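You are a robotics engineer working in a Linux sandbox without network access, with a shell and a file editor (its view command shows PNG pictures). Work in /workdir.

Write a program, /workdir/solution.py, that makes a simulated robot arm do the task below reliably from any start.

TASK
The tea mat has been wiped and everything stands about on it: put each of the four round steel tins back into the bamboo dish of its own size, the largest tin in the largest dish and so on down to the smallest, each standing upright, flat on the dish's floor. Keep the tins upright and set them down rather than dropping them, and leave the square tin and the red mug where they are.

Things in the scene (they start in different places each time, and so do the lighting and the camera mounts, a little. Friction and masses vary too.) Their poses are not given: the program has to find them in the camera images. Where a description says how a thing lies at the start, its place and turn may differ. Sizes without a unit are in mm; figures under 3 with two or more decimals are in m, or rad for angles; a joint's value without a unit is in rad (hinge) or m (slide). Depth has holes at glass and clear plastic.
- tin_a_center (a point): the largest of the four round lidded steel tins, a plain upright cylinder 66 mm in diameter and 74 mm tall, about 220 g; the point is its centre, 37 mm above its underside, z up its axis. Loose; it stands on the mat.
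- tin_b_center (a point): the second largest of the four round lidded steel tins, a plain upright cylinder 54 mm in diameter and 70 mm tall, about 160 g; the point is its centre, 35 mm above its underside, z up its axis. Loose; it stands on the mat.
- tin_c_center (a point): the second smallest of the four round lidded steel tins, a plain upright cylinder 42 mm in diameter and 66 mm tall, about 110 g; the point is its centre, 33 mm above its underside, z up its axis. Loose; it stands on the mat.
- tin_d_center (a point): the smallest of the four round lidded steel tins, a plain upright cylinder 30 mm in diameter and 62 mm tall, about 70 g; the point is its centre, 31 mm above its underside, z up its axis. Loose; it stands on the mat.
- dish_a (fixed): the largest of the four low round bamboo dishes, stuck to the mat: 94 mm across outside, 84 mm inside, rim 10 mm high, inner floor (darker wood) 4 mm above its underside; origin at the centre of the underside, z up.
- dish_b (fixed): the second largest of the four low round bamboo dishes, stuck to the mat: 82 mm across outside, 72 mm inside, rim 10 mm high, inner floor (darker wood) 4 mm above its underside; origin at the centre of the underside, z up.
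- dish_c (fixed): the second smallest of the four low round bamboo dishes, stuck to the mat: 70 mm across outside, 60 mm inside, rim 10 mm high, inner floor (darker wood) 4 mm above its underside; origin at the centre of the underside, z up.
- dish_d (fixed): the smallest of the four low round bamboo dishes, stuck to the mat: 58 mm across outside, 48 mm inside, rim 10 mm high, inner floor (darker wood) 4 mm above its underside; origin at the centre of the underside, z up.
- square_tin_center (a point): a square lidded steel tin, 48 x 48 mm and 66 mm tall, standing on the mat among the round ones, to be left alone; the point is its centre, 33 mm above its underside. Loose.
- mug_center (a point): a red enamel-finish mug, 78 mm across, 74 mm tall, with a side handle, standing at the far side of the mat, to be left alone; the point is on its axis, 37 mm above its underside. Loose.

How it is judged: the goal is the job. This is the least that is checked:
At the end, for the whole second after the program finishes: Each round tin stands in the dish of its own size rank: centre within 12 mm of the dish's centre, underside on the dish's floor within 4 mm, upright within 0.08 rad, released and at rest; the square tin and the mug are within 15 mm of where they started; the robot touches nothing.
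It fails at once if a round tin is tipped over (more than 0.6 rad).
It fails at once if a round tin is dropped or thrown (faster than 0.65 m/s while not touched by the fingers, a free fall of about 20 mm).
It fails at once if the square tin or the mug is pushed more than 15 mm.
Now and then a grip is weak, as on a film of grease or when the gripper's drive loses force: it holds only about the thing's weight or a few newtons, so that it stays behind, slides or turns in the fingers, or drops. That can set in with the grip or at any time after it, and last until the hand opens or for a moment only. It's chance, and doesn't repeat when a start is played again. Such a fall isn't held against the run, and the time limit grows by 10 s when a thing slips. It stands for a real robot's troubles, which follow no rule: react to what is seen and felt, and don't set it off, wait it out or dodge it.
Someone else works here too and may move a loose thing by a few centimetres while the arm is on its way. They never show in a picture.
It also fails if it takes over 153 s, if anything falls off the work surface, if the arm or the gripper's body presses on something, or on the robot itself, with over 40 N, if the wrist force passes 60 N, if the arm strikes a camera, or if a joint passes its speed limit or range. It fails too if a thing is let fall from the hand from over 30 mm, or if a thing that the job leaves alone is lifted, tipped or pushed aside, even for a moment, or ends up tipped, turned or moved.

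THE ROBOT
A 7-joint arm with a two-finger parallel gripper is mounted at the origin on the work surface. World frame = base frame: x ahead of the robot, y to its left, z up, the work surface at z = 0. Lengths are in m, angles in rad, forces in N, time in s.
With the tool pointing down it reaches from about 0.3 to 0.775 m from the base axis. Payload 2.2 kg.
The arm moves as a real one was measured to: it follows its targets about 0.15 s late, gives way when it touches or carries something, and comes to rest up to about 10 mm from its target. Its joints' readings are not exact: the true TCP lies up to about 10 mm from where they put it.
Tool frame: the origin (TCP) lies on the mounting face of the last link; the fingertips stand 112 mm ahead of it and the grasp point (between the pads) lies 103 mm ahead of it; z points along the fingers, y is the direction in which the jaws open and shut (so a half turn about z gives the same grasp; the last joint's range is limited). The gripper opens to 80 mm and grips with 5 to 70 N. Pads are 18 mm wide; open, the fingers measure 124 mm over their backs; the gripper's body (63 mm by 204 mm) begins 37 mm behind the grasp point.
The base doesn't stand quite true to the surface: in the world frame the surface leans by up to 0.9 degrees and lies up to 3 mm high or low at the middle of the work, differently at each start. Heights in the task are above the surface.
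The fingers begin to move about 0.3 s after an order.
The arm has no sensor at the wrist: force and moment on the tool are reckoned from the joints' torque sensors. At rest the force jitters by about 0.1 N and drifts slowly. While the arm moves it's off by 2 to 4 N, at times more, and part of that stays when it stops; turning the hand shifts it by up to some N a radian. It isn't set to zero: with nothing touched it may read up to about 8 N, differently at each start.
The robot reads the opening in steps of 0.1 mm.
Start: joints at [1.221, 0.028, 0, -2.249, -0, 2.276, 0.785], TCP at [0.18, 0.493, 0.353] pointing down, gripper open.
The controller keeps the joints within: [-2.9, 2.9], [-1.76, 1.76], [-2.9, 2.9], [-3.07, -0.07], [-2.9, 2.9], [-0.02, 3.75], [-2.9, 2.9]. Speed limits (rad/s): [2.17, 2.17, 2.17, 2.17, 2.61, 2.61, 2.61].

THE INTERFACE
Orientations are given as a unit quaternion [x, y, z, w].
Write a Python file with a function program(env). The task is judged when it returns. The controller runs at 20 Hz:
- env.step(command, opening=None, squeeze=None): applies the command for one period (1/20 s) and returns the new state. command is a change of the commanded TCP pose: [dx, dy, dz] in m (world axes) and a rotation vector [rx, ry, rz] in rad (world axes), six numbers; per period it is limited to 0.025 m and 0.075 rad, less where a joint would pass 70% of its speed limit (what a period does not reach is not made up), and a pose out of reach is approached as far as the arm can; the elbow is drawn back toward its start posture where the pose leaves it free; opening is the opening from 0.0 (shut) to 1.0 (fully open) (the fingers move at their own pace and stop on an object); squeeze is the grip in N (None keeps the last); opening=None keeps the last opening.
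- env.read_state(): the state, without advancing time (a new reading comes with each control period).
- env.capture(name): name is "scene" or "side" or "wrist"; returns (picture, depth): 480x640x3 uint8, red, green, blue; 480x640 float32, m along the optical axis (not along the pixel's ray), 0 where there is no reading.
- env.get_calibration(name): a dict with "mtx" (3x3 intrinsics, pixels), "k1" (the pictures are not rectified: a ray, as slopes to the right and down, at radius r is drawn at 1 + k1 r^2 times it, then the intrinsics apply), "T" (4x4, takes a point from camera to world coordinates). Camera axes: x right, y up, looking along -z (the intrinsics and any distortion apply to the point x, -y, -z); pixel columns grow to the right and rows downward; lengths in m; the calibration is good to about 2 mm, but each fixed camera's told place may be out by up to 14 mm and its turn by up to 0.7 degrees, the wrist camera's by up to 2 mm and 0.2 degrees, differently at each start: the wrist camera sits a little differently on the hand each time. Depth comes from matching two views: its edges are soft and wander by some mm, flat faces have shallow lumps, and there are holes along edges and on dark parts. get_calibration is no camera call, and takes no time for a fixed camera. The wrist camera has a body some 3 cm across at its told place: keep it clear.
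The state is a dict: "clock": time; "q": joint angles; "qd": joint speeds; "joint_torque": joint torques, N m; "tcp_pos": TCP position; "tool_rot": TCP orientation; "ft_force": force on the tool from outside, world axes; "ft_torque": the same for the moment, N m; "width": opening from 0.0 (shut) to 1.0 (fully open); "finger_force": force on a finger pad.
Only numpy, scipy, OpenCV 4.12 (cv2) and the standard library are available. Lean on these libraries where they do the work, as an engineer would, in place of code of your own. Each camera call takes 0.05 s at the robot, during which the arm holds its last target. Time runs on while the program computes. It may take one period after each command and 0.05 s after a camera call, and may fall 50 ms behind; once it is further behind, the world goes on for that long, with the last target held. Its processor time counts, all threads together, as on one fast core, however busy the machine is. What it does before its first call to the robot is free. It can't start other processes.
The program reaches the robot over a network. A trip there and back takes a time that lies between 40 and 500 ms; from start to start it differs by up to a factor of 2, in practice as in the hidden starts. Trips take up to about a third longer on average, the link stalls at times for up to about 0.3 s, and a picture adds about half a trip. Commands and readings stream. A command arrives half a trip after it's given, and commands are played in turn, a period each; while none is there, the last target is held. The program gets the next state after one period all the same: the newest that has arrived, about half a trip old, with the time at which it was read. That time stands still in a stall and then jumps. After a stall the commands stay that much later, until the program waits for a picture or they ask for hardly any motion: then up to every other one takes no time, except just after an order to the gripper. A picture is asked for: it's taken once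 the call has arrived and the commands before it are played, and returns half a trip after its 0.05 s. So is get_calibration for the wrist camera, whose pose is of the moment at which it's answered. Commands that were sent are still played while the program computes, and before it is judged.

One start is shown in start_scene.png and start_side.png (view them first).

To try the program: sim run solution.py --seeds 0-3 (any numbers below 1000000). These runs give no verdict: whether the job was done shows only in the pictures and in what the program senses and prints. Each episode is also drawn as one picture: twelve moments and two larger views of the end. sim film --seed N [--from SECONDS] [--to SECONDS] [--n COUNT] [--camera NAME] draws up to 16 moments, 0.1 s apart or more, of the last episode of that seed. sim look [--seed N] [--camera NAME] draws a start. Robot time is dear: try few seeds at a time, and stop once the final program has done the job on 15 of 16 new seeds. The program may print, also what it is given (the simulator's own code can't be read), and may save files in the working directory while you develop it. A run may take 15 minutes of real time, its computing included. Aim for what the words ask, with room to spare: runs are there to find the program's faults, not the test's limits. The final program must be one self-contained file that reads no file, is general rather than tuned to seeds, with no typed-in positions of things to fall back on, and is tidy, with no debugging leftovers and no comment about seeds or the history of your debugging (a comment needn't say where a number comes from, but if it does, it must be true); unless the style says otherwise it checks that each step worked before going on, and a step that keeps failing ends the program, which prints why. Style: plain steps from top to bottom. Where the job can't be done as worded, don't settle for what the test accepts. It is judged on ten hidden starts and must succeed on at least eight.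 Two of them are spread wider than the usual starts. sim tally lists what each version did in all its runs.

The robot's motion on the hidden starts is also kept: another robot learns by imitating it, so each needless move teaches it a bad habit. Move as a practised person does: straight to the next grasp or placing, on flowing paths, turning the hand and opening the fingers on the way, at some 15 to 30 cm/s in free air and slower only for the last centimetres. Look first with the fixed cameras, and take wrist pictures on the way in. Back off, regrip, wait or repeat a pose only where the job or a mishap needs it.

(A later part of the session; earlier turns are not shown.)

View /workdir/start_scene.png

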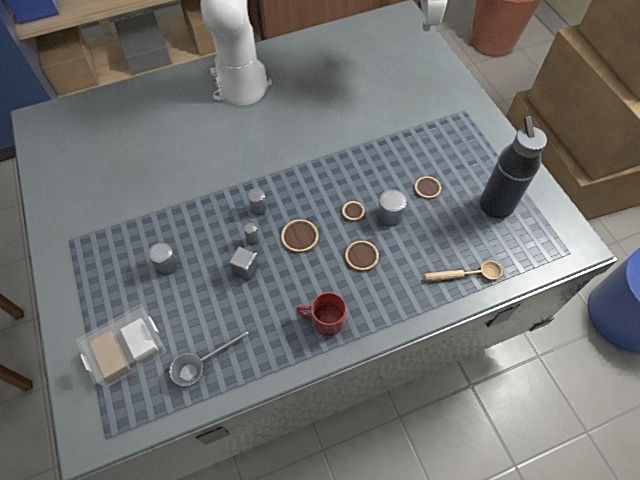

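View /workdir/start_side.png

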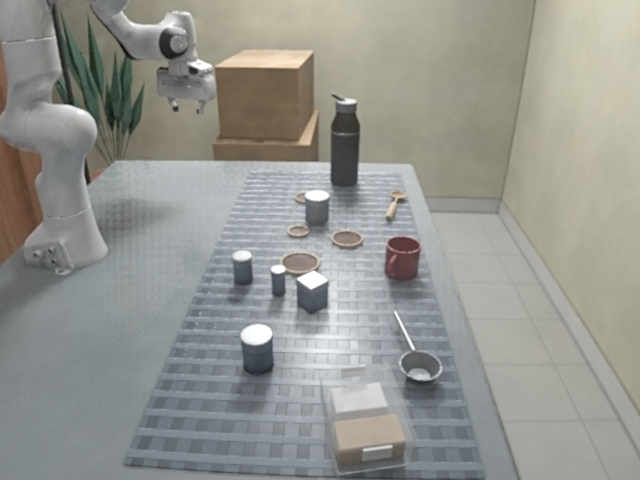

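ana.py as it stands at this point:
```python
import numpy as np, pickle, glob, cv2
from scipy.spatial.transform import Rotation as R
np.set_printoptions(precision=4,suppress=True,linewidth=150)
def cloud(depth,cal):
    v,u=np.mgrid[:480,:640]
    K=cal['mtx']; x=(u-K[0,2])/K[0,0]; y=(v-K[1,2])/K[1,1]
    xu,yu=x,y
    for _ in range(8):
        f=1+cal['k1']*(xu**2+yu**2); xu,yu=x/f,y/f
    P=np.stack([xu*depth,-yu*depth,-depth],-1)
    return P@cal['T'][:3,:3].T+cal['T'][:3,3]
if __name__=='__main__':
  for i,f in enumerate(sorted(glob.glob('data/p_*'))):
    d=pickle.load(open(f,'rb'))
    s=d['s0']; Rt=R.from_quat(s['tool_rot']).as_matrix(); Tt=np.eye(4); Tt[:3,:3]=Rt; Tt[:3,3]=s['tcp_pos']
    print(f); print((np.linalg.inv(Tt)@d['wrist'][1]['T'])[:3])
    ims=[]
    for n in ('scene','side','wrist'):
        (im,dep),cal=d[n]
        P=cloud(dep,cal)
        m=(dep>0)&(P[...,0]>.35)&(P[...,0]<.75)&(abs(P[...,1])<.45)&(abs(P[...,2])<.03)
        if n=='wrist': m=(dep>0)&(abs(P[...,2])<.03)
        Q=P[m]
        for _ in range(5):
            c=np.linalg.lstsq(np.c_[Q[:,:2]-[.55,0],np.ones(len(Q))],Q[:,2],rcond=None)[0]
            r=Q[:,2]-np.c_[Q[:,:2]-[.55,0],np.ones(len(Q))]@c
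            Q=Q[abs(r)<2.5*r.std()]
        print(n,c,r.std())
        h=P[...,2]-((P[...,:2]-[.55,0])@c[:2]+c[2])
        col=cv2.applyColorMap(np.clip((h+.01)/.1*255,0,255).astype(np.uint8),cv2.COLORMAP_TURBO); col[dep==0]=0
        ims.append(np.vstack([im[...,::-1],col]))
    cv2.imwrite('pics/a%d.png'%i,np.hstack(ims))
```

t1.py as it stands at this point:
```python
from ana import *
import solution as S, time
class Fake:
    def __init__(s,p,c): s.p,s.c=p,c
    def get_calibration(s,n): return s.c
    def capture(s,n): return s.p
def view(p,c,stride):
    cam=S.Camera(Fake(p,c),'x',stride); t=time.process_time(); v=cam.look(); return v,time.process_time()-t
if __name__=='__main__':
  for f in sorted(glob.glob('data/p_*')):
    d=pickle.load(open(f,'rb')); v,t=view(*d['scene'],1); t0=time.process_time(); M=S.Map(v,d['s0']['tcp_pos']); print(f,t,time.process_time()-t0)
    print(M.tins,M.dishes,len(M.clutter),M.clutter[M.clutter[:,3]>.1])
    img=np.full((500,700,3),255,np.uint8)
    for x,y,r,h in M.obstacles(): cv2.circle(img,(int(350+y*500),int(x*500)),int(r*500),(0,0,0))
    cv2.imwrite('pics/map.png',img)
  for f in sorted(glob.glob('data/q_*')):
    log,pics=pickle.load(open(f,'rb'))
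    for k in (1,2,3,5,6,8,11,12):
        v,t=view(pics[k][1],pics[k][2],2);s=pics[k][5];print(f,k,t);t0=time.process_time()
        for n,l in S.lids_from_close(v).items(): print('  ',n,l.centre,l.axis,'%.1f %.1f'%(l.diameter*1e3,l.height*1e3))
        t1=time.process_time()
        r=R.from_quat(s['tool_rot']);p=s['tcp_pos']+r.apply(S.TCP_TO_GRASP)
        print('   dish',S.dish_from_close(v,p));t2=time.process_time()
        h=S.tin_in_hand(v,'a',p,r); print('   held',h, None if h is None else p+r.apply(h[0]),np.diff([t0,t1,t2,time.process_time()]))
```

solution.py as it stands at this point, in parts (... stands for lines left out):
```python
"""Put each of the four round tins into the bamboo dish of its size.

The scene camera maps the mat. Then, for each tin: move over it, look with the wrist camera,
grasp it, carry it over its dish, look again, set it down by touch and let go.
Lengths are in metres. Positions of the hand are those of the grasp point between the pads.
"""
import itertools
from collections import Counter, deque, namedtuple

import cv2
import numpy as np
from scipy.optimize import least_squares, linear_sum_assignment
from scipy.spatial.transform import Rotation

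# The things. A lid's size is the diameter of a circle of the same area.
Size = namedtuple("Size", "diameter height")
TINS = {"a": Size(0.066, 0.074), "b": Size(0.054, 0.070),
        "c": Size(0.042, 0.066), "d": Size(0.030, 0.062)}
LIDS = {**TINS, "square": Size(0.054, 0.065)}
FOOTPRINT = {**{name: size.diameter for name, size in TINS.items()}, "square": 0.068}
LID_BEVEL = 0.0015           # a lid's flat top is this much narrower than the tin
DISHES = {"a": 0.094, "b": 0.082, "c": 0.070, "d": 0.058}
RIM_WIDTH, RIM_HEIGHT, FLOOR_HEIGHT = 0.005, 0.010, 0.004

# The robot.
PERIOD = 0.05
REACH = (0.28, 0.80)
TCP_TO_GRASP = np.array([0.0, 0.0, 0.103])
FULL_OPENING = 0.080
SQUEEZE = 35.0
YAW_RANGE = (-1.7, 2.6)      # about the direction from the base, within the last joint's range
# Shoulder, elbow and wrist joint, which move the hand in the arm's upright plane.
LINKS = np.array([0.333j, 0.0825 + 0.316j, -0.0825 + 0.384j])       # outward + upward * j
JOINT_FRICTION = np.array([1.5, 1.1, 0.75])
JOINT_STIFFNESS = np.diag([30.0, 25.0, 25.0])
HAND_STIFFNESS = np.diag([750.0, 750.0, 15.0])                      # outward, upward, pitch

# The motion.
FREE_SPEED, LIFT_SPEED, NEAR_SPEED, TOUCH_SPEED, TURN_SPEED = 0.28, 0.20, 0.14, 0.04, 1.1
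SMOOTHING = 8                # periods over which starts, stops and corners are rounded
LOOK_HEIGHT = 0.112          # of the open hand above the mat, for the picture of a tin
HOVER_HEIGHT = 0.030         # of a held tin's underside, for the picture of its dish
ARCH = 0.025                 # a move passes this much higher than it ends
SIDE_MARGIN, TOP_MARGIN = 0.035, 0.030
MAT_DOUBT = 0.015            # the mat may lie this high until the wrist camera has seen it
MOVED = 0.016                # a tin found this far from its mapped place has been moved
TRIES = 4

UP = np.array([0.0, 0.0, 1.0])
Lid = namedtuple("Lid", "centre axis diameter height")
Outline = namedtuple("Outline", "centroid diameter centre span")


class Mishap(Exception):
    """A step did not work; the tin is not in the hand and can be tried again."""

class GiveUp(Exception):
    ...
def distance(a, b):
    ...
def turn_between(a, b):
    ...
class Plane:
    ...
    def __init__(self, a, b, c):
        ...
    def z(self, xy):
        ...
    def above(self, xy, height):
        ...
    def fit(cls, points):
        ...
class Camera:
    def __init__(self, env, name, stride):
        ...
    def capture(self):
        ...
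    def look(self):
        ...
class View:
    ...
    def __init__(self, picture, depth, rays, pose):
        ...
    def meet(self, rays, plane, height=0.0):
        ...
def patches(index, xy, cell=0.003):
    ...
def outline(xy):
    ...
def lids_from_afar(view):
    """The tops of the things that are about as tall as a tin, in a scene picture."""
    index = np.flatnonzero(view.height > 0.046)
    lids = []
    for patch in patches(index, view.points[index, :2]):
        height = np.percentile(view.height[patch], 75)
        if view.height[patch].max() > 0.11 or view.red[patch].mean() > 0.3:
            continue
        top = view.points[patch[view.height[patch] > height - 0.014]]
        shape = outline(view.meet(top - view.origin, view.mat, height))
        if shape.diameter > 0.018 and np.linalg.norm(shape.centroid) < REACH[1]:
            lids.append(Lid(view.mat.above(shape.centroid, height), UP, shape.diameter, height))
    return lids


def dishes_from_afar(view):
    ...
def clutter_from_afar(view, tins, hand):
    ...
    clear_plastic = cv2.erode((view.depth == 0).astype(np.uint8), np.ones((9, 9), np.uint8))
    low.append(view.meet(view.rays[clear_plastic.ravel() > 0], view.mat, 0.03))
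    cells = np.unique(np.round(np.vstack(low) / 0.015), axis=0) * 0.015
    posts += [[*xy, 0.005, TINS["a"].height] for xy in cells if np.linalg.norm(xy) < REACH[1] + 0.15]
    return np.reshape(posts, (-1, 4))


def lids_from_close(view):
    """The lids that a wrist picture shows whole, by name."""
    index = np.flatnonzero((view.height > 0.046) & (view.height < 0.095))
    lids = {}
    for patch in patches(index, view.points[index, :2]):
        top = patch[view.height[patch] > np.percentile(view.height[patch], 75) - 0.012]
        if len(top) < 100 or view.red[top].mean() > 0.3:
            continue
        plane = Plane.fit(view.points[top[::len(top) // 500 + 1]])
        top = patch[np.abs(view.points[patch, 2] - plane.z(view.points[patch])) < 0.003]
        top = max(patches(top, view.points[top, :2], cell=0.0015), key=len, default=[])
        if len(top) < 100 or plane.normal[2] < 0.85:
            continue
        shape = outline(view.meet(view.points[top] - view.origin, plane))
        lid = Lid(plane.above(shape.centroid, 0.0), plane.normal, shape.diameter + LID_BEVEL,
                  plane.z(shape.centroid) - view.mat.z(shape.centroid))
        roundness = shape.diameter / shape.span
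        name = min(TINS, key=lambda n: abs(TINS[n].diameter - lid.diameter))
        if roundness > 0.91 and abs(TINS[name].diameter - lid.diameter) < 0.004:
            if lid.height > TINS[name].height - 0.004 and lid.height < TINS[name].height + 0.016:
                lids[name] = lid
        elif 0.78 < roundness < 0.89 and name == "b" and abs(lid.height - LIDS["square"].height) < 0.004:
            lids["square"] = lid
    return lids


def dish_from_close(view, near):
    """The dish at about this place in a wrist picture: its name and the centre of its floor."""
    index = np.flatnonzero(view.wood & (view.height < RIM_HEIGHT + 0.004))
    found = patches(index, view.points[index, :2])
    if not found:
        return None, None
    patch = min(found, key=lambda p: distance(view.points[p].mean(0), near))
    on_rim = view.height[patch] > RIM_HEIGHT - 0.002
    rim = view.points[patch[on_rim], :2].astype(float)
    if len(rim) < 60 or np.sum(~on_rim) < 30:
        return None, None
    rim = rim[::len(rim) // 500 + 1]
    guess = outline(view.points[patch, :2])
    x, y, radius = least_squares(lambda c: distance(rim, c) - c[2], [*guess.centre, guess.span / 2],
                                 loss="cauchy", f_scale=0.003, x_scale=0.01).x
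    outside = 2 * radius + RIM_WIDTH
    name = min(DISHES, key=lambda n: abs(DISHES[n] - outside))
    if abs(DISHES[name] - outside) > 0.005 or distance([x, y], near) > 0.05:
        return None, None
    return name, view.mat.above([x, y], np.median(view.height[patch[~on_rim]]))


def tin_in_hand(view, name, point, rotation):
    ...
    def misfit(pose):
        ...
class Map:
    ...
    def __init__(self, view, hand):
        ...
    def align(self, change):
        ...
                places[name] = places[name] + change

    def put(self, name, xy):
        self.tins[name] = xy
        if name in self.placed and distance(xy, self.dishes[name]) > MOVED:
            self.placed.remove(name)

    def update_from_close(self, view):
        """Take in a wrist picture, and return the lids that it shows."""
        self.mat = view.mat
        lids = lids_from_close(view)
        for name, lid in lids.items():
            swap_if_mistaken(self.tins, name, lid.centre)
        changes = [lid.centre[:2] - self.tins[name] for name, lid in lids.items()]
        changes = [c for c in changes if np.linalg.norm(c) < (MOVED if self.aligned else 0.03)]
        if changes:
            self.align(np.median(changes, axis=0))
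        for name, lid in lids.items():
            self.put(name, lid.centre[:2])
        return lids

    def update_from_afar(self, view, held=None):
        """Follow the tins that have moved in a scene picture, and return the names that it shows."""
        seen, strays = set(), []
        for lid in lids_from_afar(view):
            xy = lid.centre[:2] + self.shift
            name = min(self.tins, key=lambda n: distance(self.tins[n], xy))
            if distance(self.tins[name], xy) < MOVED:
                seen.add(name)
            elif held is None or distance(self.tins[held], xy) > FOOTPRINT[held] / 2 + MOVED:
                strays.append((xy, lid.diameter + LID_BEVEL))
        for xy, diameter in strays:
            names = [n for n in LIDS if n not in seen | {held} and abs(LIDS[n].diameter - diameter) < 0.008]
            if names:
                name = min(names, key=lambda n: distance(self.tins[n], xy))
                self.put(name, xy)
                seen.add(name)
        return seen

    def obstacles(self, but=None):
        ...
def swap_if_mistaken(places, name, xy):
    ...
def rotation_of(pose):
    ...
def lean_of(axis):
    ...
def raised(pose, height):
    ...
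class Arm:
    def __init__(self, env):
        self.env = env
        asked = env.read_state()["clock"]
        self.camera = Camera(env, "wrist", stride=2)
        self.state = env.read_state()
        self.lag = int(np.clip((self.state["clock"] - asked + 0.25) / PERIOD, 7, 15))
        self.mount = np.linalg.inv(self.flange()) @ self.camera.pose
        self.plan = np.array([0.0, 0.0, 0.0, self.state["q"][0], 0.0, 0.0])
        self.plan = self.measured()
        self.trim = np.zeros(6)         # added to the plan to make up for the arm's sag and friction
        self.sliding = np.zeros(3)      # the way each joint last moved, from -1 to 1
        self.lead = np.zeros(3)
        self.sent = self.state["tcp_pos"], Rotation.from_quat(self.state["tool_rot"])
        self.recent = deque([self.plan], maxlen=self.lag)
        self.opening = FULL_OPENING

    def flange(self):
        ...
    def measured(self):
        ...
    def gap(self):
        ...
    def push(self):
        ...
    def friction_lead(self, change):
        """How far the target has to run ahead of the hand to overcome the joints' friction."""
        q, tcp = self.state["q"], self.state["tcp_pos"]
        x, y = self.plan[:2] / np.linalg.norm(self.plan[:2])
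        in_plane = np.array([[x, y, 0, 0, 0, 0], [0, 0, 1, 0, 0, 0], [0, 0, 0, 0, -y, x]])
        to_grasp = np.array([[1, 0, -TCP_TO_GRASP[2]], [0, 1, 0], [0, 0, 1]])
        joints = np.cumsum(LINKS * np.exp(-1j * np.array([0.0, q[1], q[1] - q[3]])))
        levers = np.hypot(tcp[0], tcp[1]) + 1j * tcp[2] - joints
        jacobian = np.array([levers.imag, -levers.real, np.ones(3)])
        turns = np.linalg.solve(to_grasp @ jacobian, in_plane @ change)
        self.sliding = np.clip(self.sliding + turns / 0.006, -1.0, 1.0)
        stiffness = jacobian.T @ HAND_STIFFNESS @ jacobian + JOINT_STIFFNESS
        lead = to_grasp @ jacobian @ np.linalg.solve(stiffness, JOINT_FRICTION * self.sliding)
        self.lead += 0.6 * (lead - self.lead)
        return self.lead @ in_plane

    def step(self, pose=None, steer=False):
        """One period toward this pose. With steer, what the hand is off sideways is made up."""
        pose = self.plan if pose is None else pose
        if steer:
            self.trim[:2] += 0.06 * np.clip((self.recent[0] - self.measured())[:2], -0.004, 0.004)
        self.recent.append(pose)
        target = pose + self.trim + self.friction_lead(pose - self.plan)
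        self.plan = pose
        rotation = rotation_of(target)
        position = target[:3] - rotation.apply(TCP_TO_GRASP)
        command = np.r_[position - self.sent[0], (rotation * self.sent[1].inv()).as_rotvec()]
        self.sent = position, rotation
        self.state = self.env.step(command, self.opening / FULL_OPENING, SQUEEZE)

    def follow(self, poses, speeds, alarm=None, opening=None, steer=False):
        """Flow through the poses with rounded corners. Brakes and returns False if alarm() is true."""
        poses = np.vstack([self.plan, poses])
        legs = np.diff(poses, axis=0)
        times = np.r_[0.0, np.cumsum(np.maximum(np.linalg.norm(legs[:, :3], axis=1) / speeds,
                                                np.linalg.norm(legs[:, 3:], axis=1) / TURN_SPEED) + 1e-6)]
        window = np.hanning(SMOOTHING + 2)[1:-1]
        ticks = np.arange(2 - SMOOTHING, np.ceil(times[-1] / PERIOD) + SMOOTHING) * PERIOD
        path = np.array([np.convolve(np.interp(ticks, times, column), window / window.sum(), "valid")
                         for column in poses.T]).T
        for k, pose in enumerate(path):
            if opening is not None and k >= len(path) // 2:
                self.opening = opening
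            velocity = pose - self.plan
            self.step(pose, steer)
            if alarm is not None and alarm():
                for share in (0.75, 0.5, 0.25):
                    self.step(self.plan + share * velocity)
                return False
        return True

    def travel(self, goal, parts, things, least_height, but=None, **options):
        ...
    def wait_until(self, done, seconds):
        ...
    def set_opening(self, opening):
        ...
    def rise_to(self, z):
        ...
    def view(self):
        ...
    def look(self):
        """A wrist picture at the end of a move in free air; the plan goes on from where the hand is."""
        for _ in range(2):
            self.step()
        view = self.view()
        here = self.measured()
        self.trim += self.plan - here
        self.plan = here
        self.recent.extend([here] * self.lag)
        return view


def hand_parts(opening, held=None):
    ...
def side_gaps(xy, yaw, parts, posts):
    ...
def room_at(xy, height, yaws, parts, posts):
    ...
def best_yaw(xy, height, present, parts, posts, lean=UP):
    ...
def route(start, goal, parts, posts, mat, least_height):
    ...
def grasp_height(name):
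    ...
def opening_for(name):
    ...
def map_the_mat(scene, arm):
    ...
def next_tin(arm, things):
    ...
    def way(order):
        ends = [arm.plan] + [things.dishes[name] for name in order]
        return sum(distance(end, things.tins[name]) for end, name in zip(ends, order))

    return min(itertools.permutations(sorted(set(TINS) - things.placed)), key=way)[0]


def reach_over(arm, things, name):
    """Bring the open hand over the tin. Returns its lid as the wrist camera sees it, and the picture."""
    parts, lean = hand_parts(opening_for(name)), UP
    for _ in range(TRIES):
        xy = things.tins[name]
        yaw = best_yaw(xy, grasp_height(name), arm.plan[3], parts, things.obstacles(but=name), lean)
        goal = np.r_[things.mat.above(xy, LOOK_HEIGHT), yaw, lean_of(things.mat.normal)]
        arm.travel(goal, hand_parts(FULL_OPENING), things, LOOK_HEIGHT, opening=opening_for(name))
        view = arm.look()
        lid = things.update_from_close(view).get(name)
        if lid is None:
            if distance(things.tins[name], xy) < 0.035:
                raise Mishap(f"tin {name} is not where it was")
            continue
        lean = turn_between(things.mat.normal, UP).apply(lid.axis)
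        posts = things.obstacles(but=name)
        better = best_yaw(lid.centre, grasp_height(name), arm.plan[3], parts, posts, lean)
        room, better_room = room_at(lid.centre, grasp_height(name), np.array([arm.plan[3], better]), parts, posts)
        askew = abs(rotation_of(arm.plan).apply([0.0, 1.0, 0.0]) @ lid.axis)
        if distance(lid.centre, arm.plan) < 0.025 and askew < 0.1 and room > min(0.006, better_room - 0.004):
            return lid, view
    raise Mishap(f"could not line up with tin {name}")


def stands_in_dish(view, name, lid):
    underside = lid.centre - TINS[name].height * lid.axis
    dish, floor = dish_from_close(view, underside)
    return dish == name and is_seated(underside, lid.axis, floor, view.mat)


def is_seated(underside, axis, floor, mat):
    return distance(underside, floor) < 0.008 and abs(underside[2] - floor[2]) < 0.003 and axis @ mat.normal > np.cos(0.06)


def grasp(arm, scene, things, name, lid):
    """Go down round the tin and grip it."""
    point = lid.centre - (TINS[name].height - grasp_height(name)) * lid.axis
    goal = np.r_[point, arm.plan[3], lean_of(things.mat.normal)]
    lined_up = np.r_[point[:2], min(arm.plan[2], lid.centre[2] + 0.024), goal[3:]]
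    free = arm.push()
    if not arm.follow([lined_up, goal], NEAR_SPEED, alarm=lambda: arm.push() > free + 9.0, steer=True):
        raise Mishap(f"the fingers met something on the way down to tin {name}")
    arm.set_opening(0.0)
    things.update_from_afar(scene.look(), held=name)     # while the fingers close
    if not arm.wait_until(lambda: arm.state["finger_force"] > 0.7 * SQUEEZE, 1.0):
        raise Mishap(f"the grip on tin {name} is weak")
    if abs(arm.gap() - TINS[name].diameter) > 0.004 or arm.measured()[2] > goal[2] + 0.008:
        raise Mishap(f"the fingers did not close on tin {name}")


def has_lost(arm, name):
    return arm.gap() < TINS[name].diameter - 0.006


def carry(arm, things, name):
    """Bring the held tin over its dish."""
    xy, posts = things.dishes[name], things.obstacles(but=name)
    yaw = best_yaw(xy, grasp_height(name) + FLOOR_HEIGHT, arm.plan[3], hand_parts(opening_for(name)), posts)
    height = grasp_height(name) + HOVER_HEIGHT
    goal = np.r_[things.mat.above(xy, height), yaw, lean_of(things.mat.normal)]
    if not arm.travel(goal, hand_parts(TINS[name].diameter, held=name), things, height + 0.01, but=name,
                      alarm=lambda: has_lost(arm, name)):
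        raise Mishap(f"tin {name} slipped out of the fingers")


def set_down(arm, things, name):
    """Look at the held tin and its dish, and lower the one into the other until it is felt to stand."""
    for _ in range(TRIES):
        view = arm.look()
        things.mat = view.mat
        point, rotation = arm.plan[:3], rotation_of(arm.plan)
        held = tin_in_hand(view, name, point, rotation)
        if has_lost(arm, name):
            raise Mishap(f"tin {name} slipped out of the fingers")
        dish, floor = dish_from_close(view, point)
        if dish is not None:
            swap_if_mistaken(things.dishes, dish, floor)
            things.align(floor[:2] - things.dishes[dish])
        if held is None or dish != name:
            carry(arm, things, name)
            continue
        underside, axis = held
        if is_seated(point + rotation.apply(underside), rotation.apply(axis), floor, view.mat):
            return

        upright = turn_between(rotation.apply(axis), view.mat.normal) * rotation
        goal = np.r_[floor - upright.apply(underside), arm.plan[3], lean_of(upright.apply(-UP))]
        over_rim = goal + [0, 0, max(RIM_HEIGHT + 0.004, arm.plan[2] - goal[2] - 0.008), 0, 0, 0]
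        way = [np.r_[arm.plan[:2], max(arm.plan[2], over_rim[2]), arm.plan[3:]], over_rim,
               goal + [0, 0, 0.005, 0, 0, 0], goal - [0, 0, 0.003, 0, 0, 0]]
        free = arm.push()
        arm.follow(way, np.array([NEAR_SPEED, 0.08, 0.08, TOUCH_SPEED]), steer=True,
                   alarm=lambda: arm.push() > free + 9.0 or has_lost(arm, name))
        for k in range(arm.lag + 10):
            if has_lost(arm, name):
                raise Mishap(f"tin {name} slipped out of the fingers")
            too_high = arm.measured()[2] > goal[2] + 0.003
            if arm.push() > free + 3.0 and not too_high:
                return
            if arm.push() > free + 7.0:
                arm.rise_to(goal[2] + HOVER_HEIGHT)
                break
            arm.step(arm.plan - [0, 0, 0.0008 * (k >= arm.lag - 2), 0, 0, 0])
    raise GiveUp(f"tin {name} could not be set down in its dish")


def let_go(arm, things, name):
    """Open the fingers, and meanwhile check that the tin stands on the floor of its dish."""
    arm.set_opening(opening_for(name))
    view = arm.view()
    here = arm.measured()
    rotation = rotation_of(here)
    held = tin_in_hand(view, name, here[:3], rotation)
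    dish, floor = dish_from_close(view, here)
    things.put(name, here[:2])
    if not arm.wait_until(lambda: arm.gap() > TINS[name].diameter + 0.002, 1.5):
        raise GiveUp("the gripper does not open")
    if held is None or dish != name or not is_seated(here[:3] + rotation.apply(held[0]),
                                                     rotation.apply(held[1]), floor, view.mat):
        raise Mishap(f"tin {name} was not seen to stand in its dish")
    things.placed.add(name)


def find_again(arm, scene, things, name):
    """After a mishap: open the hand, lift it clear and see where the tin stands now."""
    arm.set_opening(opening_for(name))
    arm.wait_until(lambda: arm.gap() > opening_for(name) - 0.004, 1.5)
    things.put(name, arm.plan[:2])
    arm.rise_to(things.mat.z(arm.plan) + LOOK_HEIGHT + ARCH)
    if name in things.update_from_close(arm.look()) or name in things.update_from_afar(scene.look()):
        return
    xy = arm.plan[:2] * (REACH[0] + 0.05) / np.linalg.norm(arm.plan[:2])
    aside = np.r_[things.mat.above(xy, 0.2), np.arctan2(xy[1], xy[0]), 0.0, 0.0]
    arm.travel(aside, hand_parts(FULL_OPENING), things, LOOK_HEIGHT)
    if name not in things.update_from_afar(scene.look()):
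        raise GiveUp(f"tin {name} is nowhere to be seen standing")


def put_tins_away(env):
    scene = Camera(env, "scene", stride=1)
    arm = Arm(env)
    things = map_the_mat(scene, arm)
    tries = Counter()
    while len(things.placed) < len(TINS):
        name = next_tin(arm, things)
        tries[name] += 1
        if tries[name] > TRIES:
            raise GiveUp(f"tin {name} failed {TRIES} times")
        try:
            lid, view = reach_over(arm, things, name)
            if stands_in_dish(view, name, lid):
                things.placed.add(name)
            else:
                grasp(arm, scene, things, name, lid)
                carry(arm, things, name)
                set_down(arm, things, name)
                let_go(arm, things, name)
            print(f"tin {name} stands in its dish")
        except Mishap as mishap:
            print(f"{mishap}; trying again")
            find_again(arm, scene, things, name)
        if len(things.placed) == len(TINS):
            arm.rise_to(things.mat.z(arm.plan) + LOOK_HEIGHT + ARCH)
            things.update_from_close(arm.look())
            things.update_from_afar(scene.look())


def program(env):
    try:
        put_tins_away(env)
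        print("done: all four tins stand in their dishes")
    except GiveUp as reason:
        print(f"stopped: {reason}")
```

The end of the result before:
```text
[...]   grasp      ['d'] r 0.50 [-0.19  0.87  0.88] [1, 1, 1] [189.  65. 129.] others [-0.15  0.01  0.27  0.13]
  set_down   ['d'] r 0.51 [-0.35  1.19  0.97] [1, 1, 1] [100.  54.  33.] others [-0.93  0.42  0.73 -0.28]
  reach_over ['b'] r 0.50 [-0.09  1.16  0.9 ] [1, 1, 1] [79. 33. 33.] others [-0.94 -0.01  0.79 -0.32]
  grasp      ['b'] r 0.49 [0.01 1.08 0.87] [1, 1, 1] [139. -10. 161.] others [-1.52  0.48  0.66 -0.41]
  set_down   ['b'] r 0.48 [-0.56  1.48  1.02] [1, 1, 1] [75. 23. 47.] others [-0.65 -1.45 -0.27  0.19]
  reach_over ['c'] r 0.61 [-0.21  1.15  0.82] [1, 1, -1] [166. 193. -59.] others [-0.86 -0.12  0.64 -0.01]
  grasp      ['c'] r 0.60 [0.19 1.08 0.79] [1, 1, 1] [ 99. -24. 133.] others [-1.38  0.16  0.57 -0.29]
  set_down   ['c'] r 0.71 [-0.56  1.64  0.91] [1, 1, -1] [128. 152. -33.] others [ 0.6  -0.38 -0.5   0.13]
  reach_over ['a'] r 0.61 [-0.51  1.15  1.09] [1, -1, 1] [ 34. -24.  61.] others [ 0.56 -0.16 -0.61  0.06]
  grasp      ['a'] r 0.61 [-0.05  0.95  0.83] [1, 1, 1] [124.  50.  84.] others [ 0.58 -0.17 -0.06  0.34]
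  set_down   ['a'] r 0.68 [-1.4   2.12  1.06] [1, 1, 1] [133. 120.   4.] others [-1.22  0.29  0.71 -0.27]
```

```bash
cd /workdir; cat > ov.py <<'E'
from ana import *
import solution as S, sys
from t1 import Fake
def load(key): return pickle.load(open('data/r_%s.pkl'%key,'rb'))
def pose(s):
    T=np.eye(4);T[:3,:3]=R.from_quat(s['tool_rot']).as_matrix();T[:3,3]=s['tcp_pos'];return T
def mkview(pic,cal,mount):
    n,p,s,k=pic; c=dict(cal[n])
    if n=='wrist': c['T']=pose(s)@mount
    cam=S.Camera(Fake(p,c),n,2 if n=='wrist' else 1); return cam.look(),c
def proj(P,c):
    q=(P-c['T'][:3,3])@c['T'][:3,:3]; x=q[:,0]/-q[:,2]; y=q[:,1]/q[:,2]; f=1+c['k1']*(x*x+y*y); K=c['mtx']
    return np.c_[K[0,0]*x*f+K[0,2],K[1,1]*y*f+K[1,2]]
def circ(im,cen,ax,r,c,col):
    t=np.linspace(0,2*np.pi,60); u=np.cross(ax,[1,0,0]);u/=np.linalg.norm(u);v=np.cross(ax,u)
    for x,y in proj(cen+r*(np.outer(np.cos(t),u)+np.outer(np.sin(t),v)),c): cv2.circle(im,(int(x*2+1),int(y*2+1)),1,col,-1)
if __name__=='__main__':
    steps,pics,cal,ev,mount=load(sys.argv[1]); out=[[],[]]
    for e in ev:
        if e[0] not in('grasp','set_down'): continue
        name=e[1][0]; D,H=S.TINS[name]; pic=pics[e[3]-1 if e[0]=='grasp' else e[3]]
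        v,c=mkview(pic,cal,mount); im=cv2.resize(pic[1][0][...,::-1],None,fx=2,fy=2,interpolation=cv2.INTER_CUBIC)
        r=R.from_quat(pic[2]['tool_rot']);p=pic[2]['tcp_pos']+r.apply(S.TCP_TO_GRASP)
        if e[0]=='grasp':
            l=S.lids_from_close(v)[name]; top,ax=l.centre,v.mat.normal
        else:
            u,a=S.tin_in_hand(v,name,p,r); ax=r.apply(a); top=p+r.apply(u)+H*ax
            dn,fl=S.dish_from_close(v,p); circ(im,fl+.006*v.mat.normal,v.mat.normal,S.DISHES[dn]/2,c,(255,0,0))
        circ(im,top,ax,D/2,c,(0,0,255));circ(im,top-H*ax,ax,D/2,c,(0,255,0))
        out[e[0]!='grasp'].append(im[220:960,440:920])
    n=min(map(len,out));cv2.imwrite('pics/ov.png',np.vstack([np.hstack(o[:n]) for o in out]))
E
python3 ov.py 1186228
```

View /workdir/pics/ov.png

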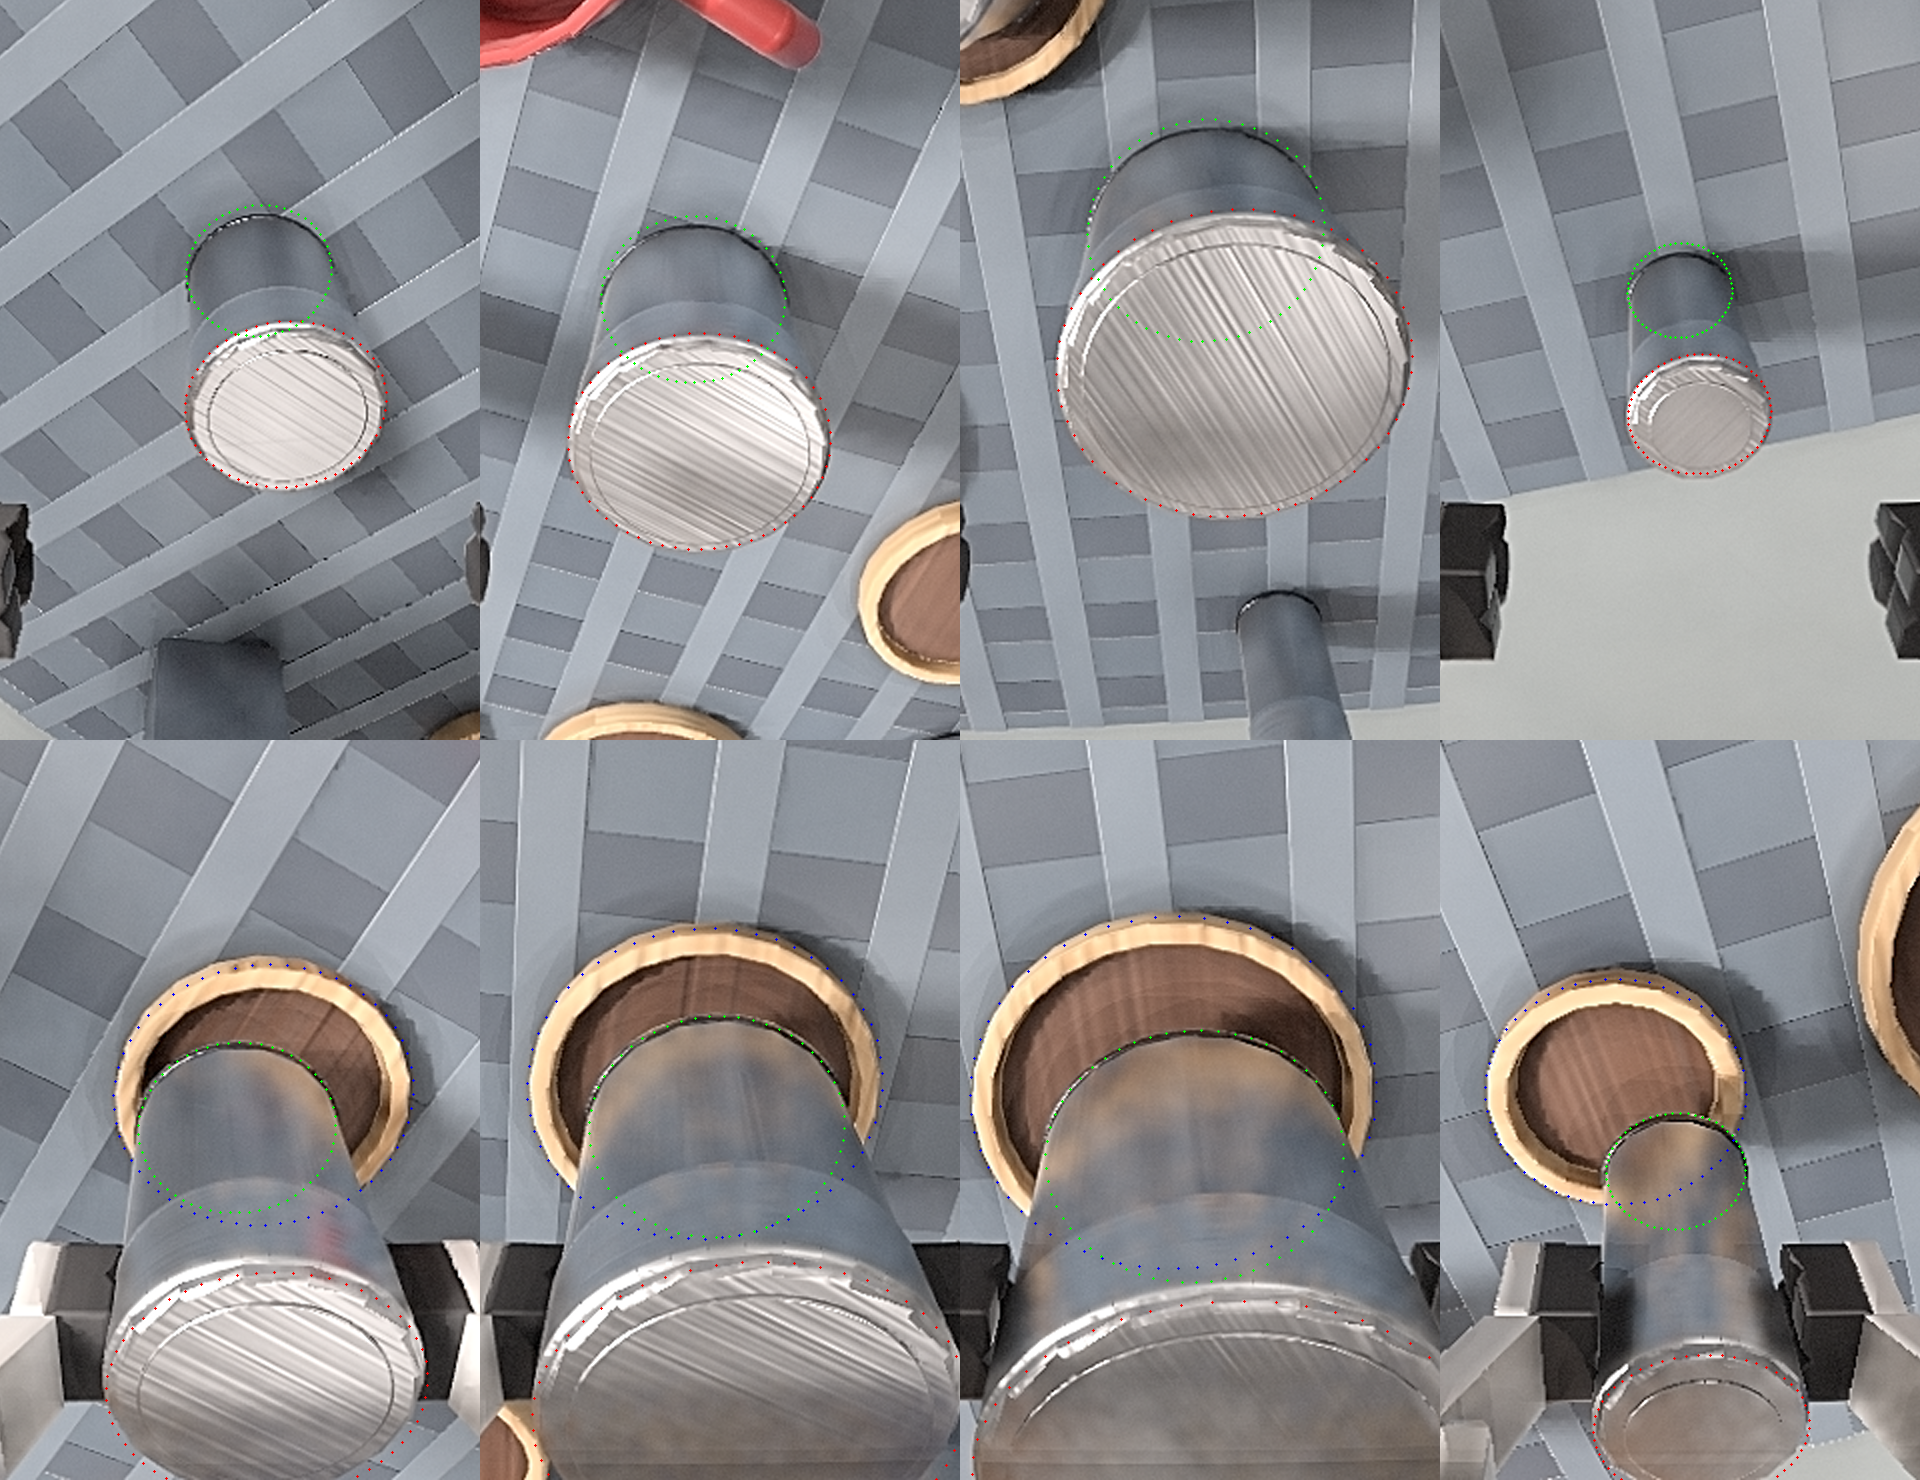

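```bash
cd /workdir; python3 - <<'E'
s=open('solution.py').read()
def rep(a,b):
    global s
    assert s.count(a)==1,a
    s=s.replace(a,b)
def between(a,b,new):
    global s
    i=s.index(a); j=s.index(b,i); s=s[:i]+new+s[j:]
rep("JOINT_FRICTION = np.array([1.5, 1.1, 0.75])","JOINT_FRICTION = np.array([0.8, 0.7, 0.75])")
rep("        self.sliding = np.clip(self.sliding + turns / 0.006, -1.0, 1.0)\n",
"        turns[1] = -turns[0]            # the elbow comes to rest against its friction as the shoulder does\n        self.sliding = np.clip(self.sliding + turns / 0.006, -1.0, 1.0)\n")
between("    def step(self, pose=None","        rotation = rotation_of(target)",'''    def step(self, pose=None):
        """One period toward this pose, or of holding still."""
        pose = self.plan if pose is None else pose
        target = pose + self.trim + self.friction_lead(pose - self.plan)
        self.plan = pose
''')
rep("        self.recent = deque([self.plan], maxlen=self.lag)\n","")
rep("        self.recent.extend([here] * self.lag)\n","")
rep("Counter, deque, namedtuple","Counter, namedtuple")
rep('''opening=None, steer=False):
        """Flow through the poses with rounded corners. Brakes and returns False if alarm() is true."""''','''opening=None, open_at=0.5):
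        """Flow through the poses with rounded corners, ordering the opening at that share of the time.

        Brakes and returns False if alarm() comes true.
        """''')
rep("k >= len(path) // 2:","k >= open_at * len(path):")
rep("self.step(pose, steer)","self.step(pose)")
rep('Lid = namedtuple("Lid", "centre axis diameter height")','Lid = namedtuple("Lid", "name centre axis diameter height")')
rep("Lid(view.mat.above(shape.centroid, height), UP,","Lid(None, view.mat.above(shape.centroid, height), UP,")
between("def lids_from_close","def dish_from_close",'''def lids_from_close(view):
    """The lids in a wrist picture; those that it does not show whole have no name."""
    index = np.flatnonzero((view.height > 0.046) & (view.height < 0.095))
    lids = []
    for patch in patches(index, view.points[index, :2]):
        top = patch[view.height[patch] > np.percentile(view.height[patch], 75) - 0.012]
        if len(top) < 100 or view.red[top].mean() > 0.3:
            continue
        plane = Plane.fit(view.points[top[::len(top) // 500 + 1]])
        top = patch[np.abs(view.points[patch, 2] - plane.z(view.points[patch])) < 0.003]
        top = max(patches(top, view.points[top, :2], cell=0.0015), key=len, default=[])
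        if len(top) < 100 or plane.normal[2] < 0.85:
            continue
        shape = outline(view.meet(view.points[top] - view.origin, plane))
        ray = plane.above(shape.centroid, 0.0) - view.origin
        xy = shape.centroid + SOFT_EDGE * ray[:2] / abs(ray[2])
        diameter, height = shape.diameter + LID_BEVEL, plane.z(xy) - view.mat.z(xy)
        name = name_of_lid(diameter, height, shape.diameter / shape.span)
        lids.append(Lid(name, plane.above(xy, 0.0), plane.normal, diameter, height))
    return lids


def name_of_lid(diameter, height, roundness):
    for name, size in TINS.items():
        if roundness > 0.91 and abs(diameter - size.diameter) < 0.004 and -0.004 < height - size.height < 0.016:
            return name
    size = LIDS["square"]
    if 0.78 < roundness < 0.89 and abs(diameter - size.diameter) < 0.004 and abs(height - size.height) < 0.004:
        return "square"
    return None


''')
rep("LID_BEVEL = 0.0015 ","SOFT_EDGE = 0.003            # the depth's soft edge adds to a lid on the camera's side\nLID_BEVEL = 0.0015 ")
between("    def update_from_close","    def update_from_afar",'''    def update_from_close(self, view, wanted):
        """Take in a wrist picture, and return the wanted tin's lid if it is seen whole."""
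        self.mat = view.mat
        lids = lids_from_close(view)
        whole = {lid.name: lid for lid in lids if lid.name is not None}
        for name, lid in whole.items():
            swap_if_mistaken(self.tins, name, lid.centre)
        changes = [lid.centre[:2] - self.tins[name] for name, lid in whole.items()]
        changes = [c for c in changes if np.linalg.norm(c) < (MOVED if self.aligned else 0.03)]
        if changes:
            self.align(np.median(changes, axis=0))
        for name, lid in whole.items():
            self.put(name, lid.centre[:2])
        if wanted not in whole:
            posts = self.obstacles(but=wanted)
            strays = [lid.centre[:2] for lid in lids if np.all(distance(posts, lid.centre) > posts[:, 2] + 0.015)]
            if strays:
                self.put(wanted, min(strays, key=lambda xy: distance(xy, self.tins[wanted])))
        return whole.get(wanted)

''')
between("def reach_over","def stands_in_dish",'''def search_for(arm, scene, things, name):
    """Find a tin that is not under the hand; if the arm hides it, draw the arm back."""
    if name in things.update_from_afar(scene.look()):
        return
    xy = arm.plan[:2] * (REACH[0] + 0.05) / np.linalg.norm(arm.plan[:2])
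    back = np.r_[things.mat.above(xy, 0.2), np.arctan2(xy[1], xy[0]), 0.0, 0.0]
    arm.travel(back, hand_parts(FULL_OPENING), things, LOOK_HEIGHT)
    if things.update_from_close(arm.look(), name) is None and name not in things.update_from_afar(scene.look()):
        raise GiveUp(f"tin {name} is nowhere to be seen standing")


def reach_over(arm, scene, things, name):
    """Bring the open hand over the tin. Returns its lid as the wrist camera sees it, and the picture."""
    parts, height, lean = hand_parts(opening_for(name)), grasp_height(name), UP
    for _ in range(TRIES):
        xy = things.tins[name]
        yaw = best_yaw(xy, height, arm.plan[3], parts, things.obstacles(but=name), lean)
        goal = np.r_[things.mat.above(xy, LOOK_HEIGHT), yaw, lean_of(things.mat.normal)]
        arm.travel(goal, hand_parts(FULL_OPENING), things, LOOK_HEIGHT, opening=opening_for(name))
        view = arm.look()
        lid = things.update_from_close(view, name)
        if lid is None:
            if distance(things.tins[name], xy) < MOVED:
                search_for(arm, scene, things, name)
            continue
        lean = turn_between(things.mat.normal, UP).apply(lid.axis)
        posts = things.obstacles(but=name)
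        better = best_yaw(lid.centre, height, arm.plan[3], parts, posts, lean)
        room, better_room = room_at(lid.centre, height, np.array([arm.plan[3], better]), parts, posts)
        askew = abs(rotation_of(arm.plan).apply([0.0, 1.0, 0.0]) @ lid.axis)
        if distance(lid.centre, arm.plan) < 0.04 and askew < 0.1 and room > min(0.008, better_room - 0.004):
            return lid, view
    raise GiveUp(f"could not line up with tin {name}")


''')
between("def grasp(arm","def set_down",'''def has_lost(arm, name):
    return arm.gap() < TINS[name].diameter - 0.006


def grips_firmly(arm):
    return arm.state["finger_force"] > 0.8 * SQUEEZE


def open_fingers(arm, name):
    arm.set_opening(opening_for(name))
    if not arm.wait_until(lambda: arm.gap() > TINS[name].diameter + 0.004, 2.0):
        raise GiveUp("the gripper does not open")


def check_grip(arm, name):
    if not arm.wait_until(lambda: grips_firmly(arm), 1.2):
        raise Mishap(f"the grip on tin {name} is weak")
    if abs(arm.gap() - TINS[name].diameter) > 0.004 or arm.measured()[2] > arm.plan[2] + 0.008:
        raise Mishap(f"the fingers did not close on tin {name}")


def grasp(arm, scene, things, name, lid):
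    """Go down round the tin and grip it."""
    if not arm.wait_until(lambda: arm.gap() > opening_for(name) - 0.010, 1.5):
        raise GiveUp("the gripper does not open")
    point = lid.centre - (TINS[name].height - grasp_height(name)) * lid.axis
    goal = np.r_[point, arm.plan[3], lean_of(things.mat.normal)]
    lined_up = np.r_[point[:2], min(arm.plan[2], lid.centre[2] + 0.028), goal[3:]]
    free = arm.push()
    if not arm.follow([lined_up, goal], NEAR_SPEED, alarm=lambda: arm.push() > free + 9.0, opening=0.0, open_at=0.85):
        raise Mishap(f"the fingers met something on the way down to tin {name}")
    things.update_from_afar(scene.look(), held=name)     # while the fingers close
    check_grip(arm, name)


def carry(arm, things, name, alarm=lambda: False):
    """Bring the held tin over its dish. Returns False if alarm() stopped the move."""
    xy, height = things.dishes[name], grasp_height(name)
    yaw = best_yaw(xy, height + FLOOR_HEIGHT, arm.plan[3], hand_parts(opening_for(name)), things.obstacles(but=name))
    goal = np.r_[things.mat.above(xy, height + HOVER_HEIGHT), yaw, lean_of(things.mat.normal)]
    arrived = arm.travel(goal, hand_parts(TINS[name].diameter, held=name), things, height + CARRY_HEIGHT, but=name,
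                         alarm=lambda: has_lost(arm, name) or alarm())
    if not arrived and arm.wait_until(lambda: has_lost(arm, name), arm.lag * PERIOD):
        raise Mishap(f"tin {name} slipped out of the fingers")
    return arrived


def lift_and_carry(arm, things, name):
    """Carry the tin off; if the grip is felt to weaken during the lift, put it back and grip anew."""
    grip = arm.plan + arm.trim
    for _ in range(TRIES):
        if carry(arm, things, name, alarm=lambda: not grips_firmly(arm) and distance(arm.plan, grip) < 0.005):
            return
        print(f"the grip on tin {name} went weak; gripping anew")
        arm.follow([raised(grip, 0.008), grip], np.array([NEAR_SPEED, TOUCH_SPEED]), alarm=lambda: has_lost(arm, name))
        if has_lost(arm, name):
            raise Mishap(f"tin {name} slipped out of the fingers")
        open_fingers(arm, name)
        arm.set_opening(0.0)
        arm.wait_until(lambda: False, arm.lag * PERIOD)
        check_grip(arm, name)
    raise GiveUp(f"the grip on tin {name} keeps failing")


''')
rep("np.array([NEAR_SPEED, 0.08, 0.08, TOUCH_SPEED]), steer=True,","np.array([NEAR_SPEED, 0.08, 0.08, TOUCH_SPEED]),")
rep("HOVER_HEIGHT = 0.030 ","CARRY_HEIGHT = 0.050         # of a held tin's underside, where nothing stands in the way\nHOVER_HEIGHT = 0.030 ")
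rep('''    if not arm.wait_until(lambda: arm.gap() > TINS[name].diameter + 0.002, 1.5):
        raise GiveUp("the gripper does not open")
    if held''','''    open_fingers(arm, name)
    if held''')
between("def find_again","def program",'''def recover(arm, scene, things, name):
    """After a mishap: free the tin if it is between the fingers, and note where it now stands."""
    things.put(name, arm.measured()[:2])
    if not has_lost(arm, name):
        open_fingers(arm, name)
    things.update_from_afar(scene.look())


def put_away(arm, scene, things, name):
    for _ in range(TRIES):
        lid, view = reach_over(arm, scene, things, name)
        if stands_in_dish(view, name, lid):
            return
        try:
            grasp(arm, scene, things, name, lid)
            lift_and_carry(arm, things, name)
            set_down(arm, things, name)
            let_go(arm, things, name)
            return
        except Mishap as mishap:
            print(f"{mishap}; trying again")
            recover(arm, scene, things, name)
    raise GiveUp(f"tin {name} failed {TRIES} times")


def put_tins_away(env):
    scene = Camera(env, "scene", stride=1)
    arm = Arm(env)
    things = map_the_mat(scene, arm)
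    for _ in range(2 * len(TINS)):
        name = next_tin(arm, things)
        put_away(arm, scene, things, name)
        things.placed.add(name)
        print(f"tin {name} stands in its dish")
        if len(things.placed) == len(TINS):
            arm.rise_to(things.mat.z(arm.plan) + LOOK_HEIGHT + ARCH)
            things.update_from_close(arm.look(), name)
            things.update_from_afar(scene.look())
        if len(things.placed) == len(TINS):
            return
    raise GiveUp("the tins do not stay in their dishes")


''')
rep('''        raise Mishap(f"tin {name} was not seen to stand in its dish")
    things.placed.add(name)
''','''        raise Mishap(f"tin {name} was not seen to stand in its dish")
''')
rep("Counter, namedtuple","namedtuple")
rep("turns[1] = -turns[0] ","turns[1] = -turns[0] ")
open('solution.py','w').write(s)
r=open('rec.txt').read().replace("find_again","recover search_for")
r=r.replace("'minF',min([s[2]['finger_force'] for s in r.steps if s[1]==0 and s[2]['finger_force']>0 and s[2]['tcp_pos'][2]>.18]+[99]))","'weak',[(i,round(s[2]['clock'],1),round(s[2]['finger_force'],1)) for i,s in enumerate(r.steps) if i>12 and all(x[1]==0 for x in r.steps[i-12:i+1]) and r.steps[i-1][2]['finger_force']>30>s[2]['finger_force']])")
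open('rec.txt','w').write(r)
E
grep -n "turns" solution.py; python3 - <<'E'
import numpy as np
L=np.array([0.333j, 0.0825 + 0.316j, -0.0825 + 0.384j]);q1,q3=.6,-2.0
j=np.cumsum(L*np.exp(-1j*np.array([0,q1,q1-q3])));print(j); lev=j[2]+.088-.107j-j
J=np.array([lev.imag,-lev.real,np.ones(3)]);print(np.linalg.solve(J,[0,-1,0]),np.linalg.solve(J,[1,0,0]))
E
```

```text
446:        turns = np.linalg.solve(to_grasp @ jacobian, in_plane @ change)
447:        turns[1] = -turns[0]            # the elbow comes to rest against its friction as the shoulder does
448:        self.sliding = np.clip(self.sliding + turns / 0.006, -1.0, 1.0)
468:        Brakes and returns False if alarm() comes true.
624:    """Bring the open hand over the tin. Returns its lid as the wrist camera sees it, and the picture."""
693:    """Bring the held tin over its dish. Returns False if alarm() stopped the move."""
[0.        +0.333j      0.24651721+0.54722305j 0.51516306+0.26070663j]
[ 2.23524244 -0.56399282 -1.67124961] [ 2.09582615 -4.01901692  1.92319076]
```

```bash
cd /workdir; wc -l solution.py; cat solution.py rec.txt > dev.py; sim run dev.py --seeds 4-7
```

```text
825 solution.py
seed 4: ran (34.58 s)
  peaks (forces smoothed over 0.04 s; joint_speed as a share of its limit): {'wrist_N': 8.43, 'joint_speed': 0.51}
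  printed:
    2.8 b at [479.0, 343.0, 80.5] off [11.4, 6.4] yaw 1.00 room [81.6]
       grasp err [-0.2, 0.3, 0.4, -2.6, -1.9, -2.8] gap 53.1
       held ([-1.5, 0.5, 48.5], 16.1)
       seated? False [-7.0, 0.0, 21.3] tilt 0.026 F -1.8
       held ([-2.6, 0.5, 48.4], 38.5)
       seated? True [0.3, -1.3, 0.5] tilt 0.014 F -1.3
    tin b stands in its dish
    10.5 a at [503.0, 42.6, 83.7] off [-11.3, -0.9] yaw 0.77 room [22.9]
       grasp err [0.3, -0.5, -0.1, 9.1, -2.2, -3.6] gap 65.1
       held ([-0.6, 0.4, 51.6], 16.5)
       seated? False [-10.1, 0.6, 19.9] tilt 0.020 F -3.9
       held ([-1.2, 0.4, 51.5], 27.8)
       seated? True [-2.0, -2.1, 0.7] tilt 0.015 F 0.6
    tin a stands in its dish
    18.3 d at [603.7, -189.9, 74.0] off [-7.9, -9.4] yaw 0.18 room [40.0]
       grasp err [0.5, 0.6, 0.0, -11.9, 3.1, -0.7] gap 29.1
       held ([-2.7, 0.5, 49.1], 14.8)
       seated? False [-4.3, -2.4, 22.3] tilt 0.015 F 0.3
       held ([-3.1, 0.5, 49.1], 25.9)
       seated? True [-0.9, -0.6, 0.2] tilt 0.010 F 0.9
    tin d stands in its dish
    25.9 c at [507.0, -191.2, 77.5] off [-1.1, -0.9] yaw 0.19 room [24.0]
       grasp err [0.7, -0.2, -0.5, -1.3, 0.8, -0.7] gap 41.2
       held ([-2.8, 0.6, 48.2], 12.7)
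       seated? False [-5.9, -0.1, 23.6] tilt 0.017 F -3.3
       held ([-3.1, 0.6, 48.1], 19.1)
       seated? True [-1.9, 0.8, 0.3] tilt 0.015 F -2.1
    tin c stands in its dish
    done: all four tins stand in their dishes
    key 1197755 lag 7 weak []
seed 5: ran (37.89 s)
  peaks (forces smoothed over 0.04 s; joint_speed as a share of its limit): {'wrist_N': 6.11, 'joint_speed': 0.47}
  printed:
    3.0 a at [502.6, 312.4, 86.2] off [10.4, 14.5] yaw 0.92 room [48.0]
       grasp err [-0.8, -0.2, 1.2, 1.9, -1.7, -0.3] gap 65.1
       held ([-1.1, 0.8, 54.0], 12.1)
       seated? False [3.0, 8.5, 19.2] tilt 0.015 F -3.4
       held ([-1.9, 0.8, 53.9], 27.8)
       seated? True [1.8, -0.1, 0.4] tilt 0.010 F 0.6
    tin a stands in its dish
    12.1 b at [433.8, 49.8, 76.7] off [-1.4, 4.4] yaw 0.25 room [38.0]
       grasp err [1.0, -1.2, -0.7, -1.4, -0.5, -0.5] gap 53.1
       held ([-3.2, 0.9, 47.5], 18.7)
       seated? False [-4.6, 6.7, 22.0] tilt 0.025 F -2.7
       held ([-3.6, 0.9, 47.5], 26.3)
       seated? True [0.1, -1.4, 0.5] tilt 0.004 F -1.0
    tin b stands in its dish
    20.7 d at [535.1, 138.6, 71.1] off [0.9, 8.6] yaw 0.06 room [40.5]
       grasp err [0.4, -0.2, -0.1, 0.7, 1.6, -0.2] gap 29.1
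       held ([-3.0, 0.9, 48.5], 13.8)
       seated? False [-3.4, 3.2, 26.3] tilt 0.015 F -2.3
       held ([-3.4, 0.9, 48.5], 21.1)
       seated? True [-1.8, -0.7, -0.2] tilt 0.015 F 0.1
    tin d stands in its dish
    29.0 c at [546.1, -30.5, 72.6] off [-4.2, -0.3] yaw 0.09 room [55.3]
       grasp err [0.9, -0.2, -0.4, -4.7, 2.8, -3.2] gap 41.2
       held ([-3.2, 1.0, 47.8], 18.2)
       seated? False [-2.2, 2.5, 25.0] tilt 0.021 F -2.3
       held ([-3.3, 0.8, 47.8], 21.7)
       seated? True [-0.6, 0.9, 0.2] tilt 0.007 F 0.2
    tin c stands in its dish
    done: all four tins stand in their dishes
    key 1182924 lag 7 weak []
seed 6: ran (3.28 s)
  peaks (forces smoothed over 0.04 s; joint_speed as a share of its limit): {'wrist_N': 0.03, 'joint_speed': 0.0}
  printed:
    stopped: the scene camera shows 5 tins and 2 dishes
    key 1188186 lag 7 weak []
seed 7: ran (2.68 s, 0.05 s of it while the program computed)
  peaks (forces smoothed over 0.04 s; joint_speed as a share of its limit): {'wrist_N': 0.05, 'joint_speed': 0.0}
  printed:
    stopped: the scene camera shows 5 tins and 3 dishes
    key 1156785 lag 7 weak []
seed 4 drawn, picture: /workdir/pics/film_16_4.png
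seed 5 drawn, picture: /workdir/pics/film_16_5.png
4 run
```

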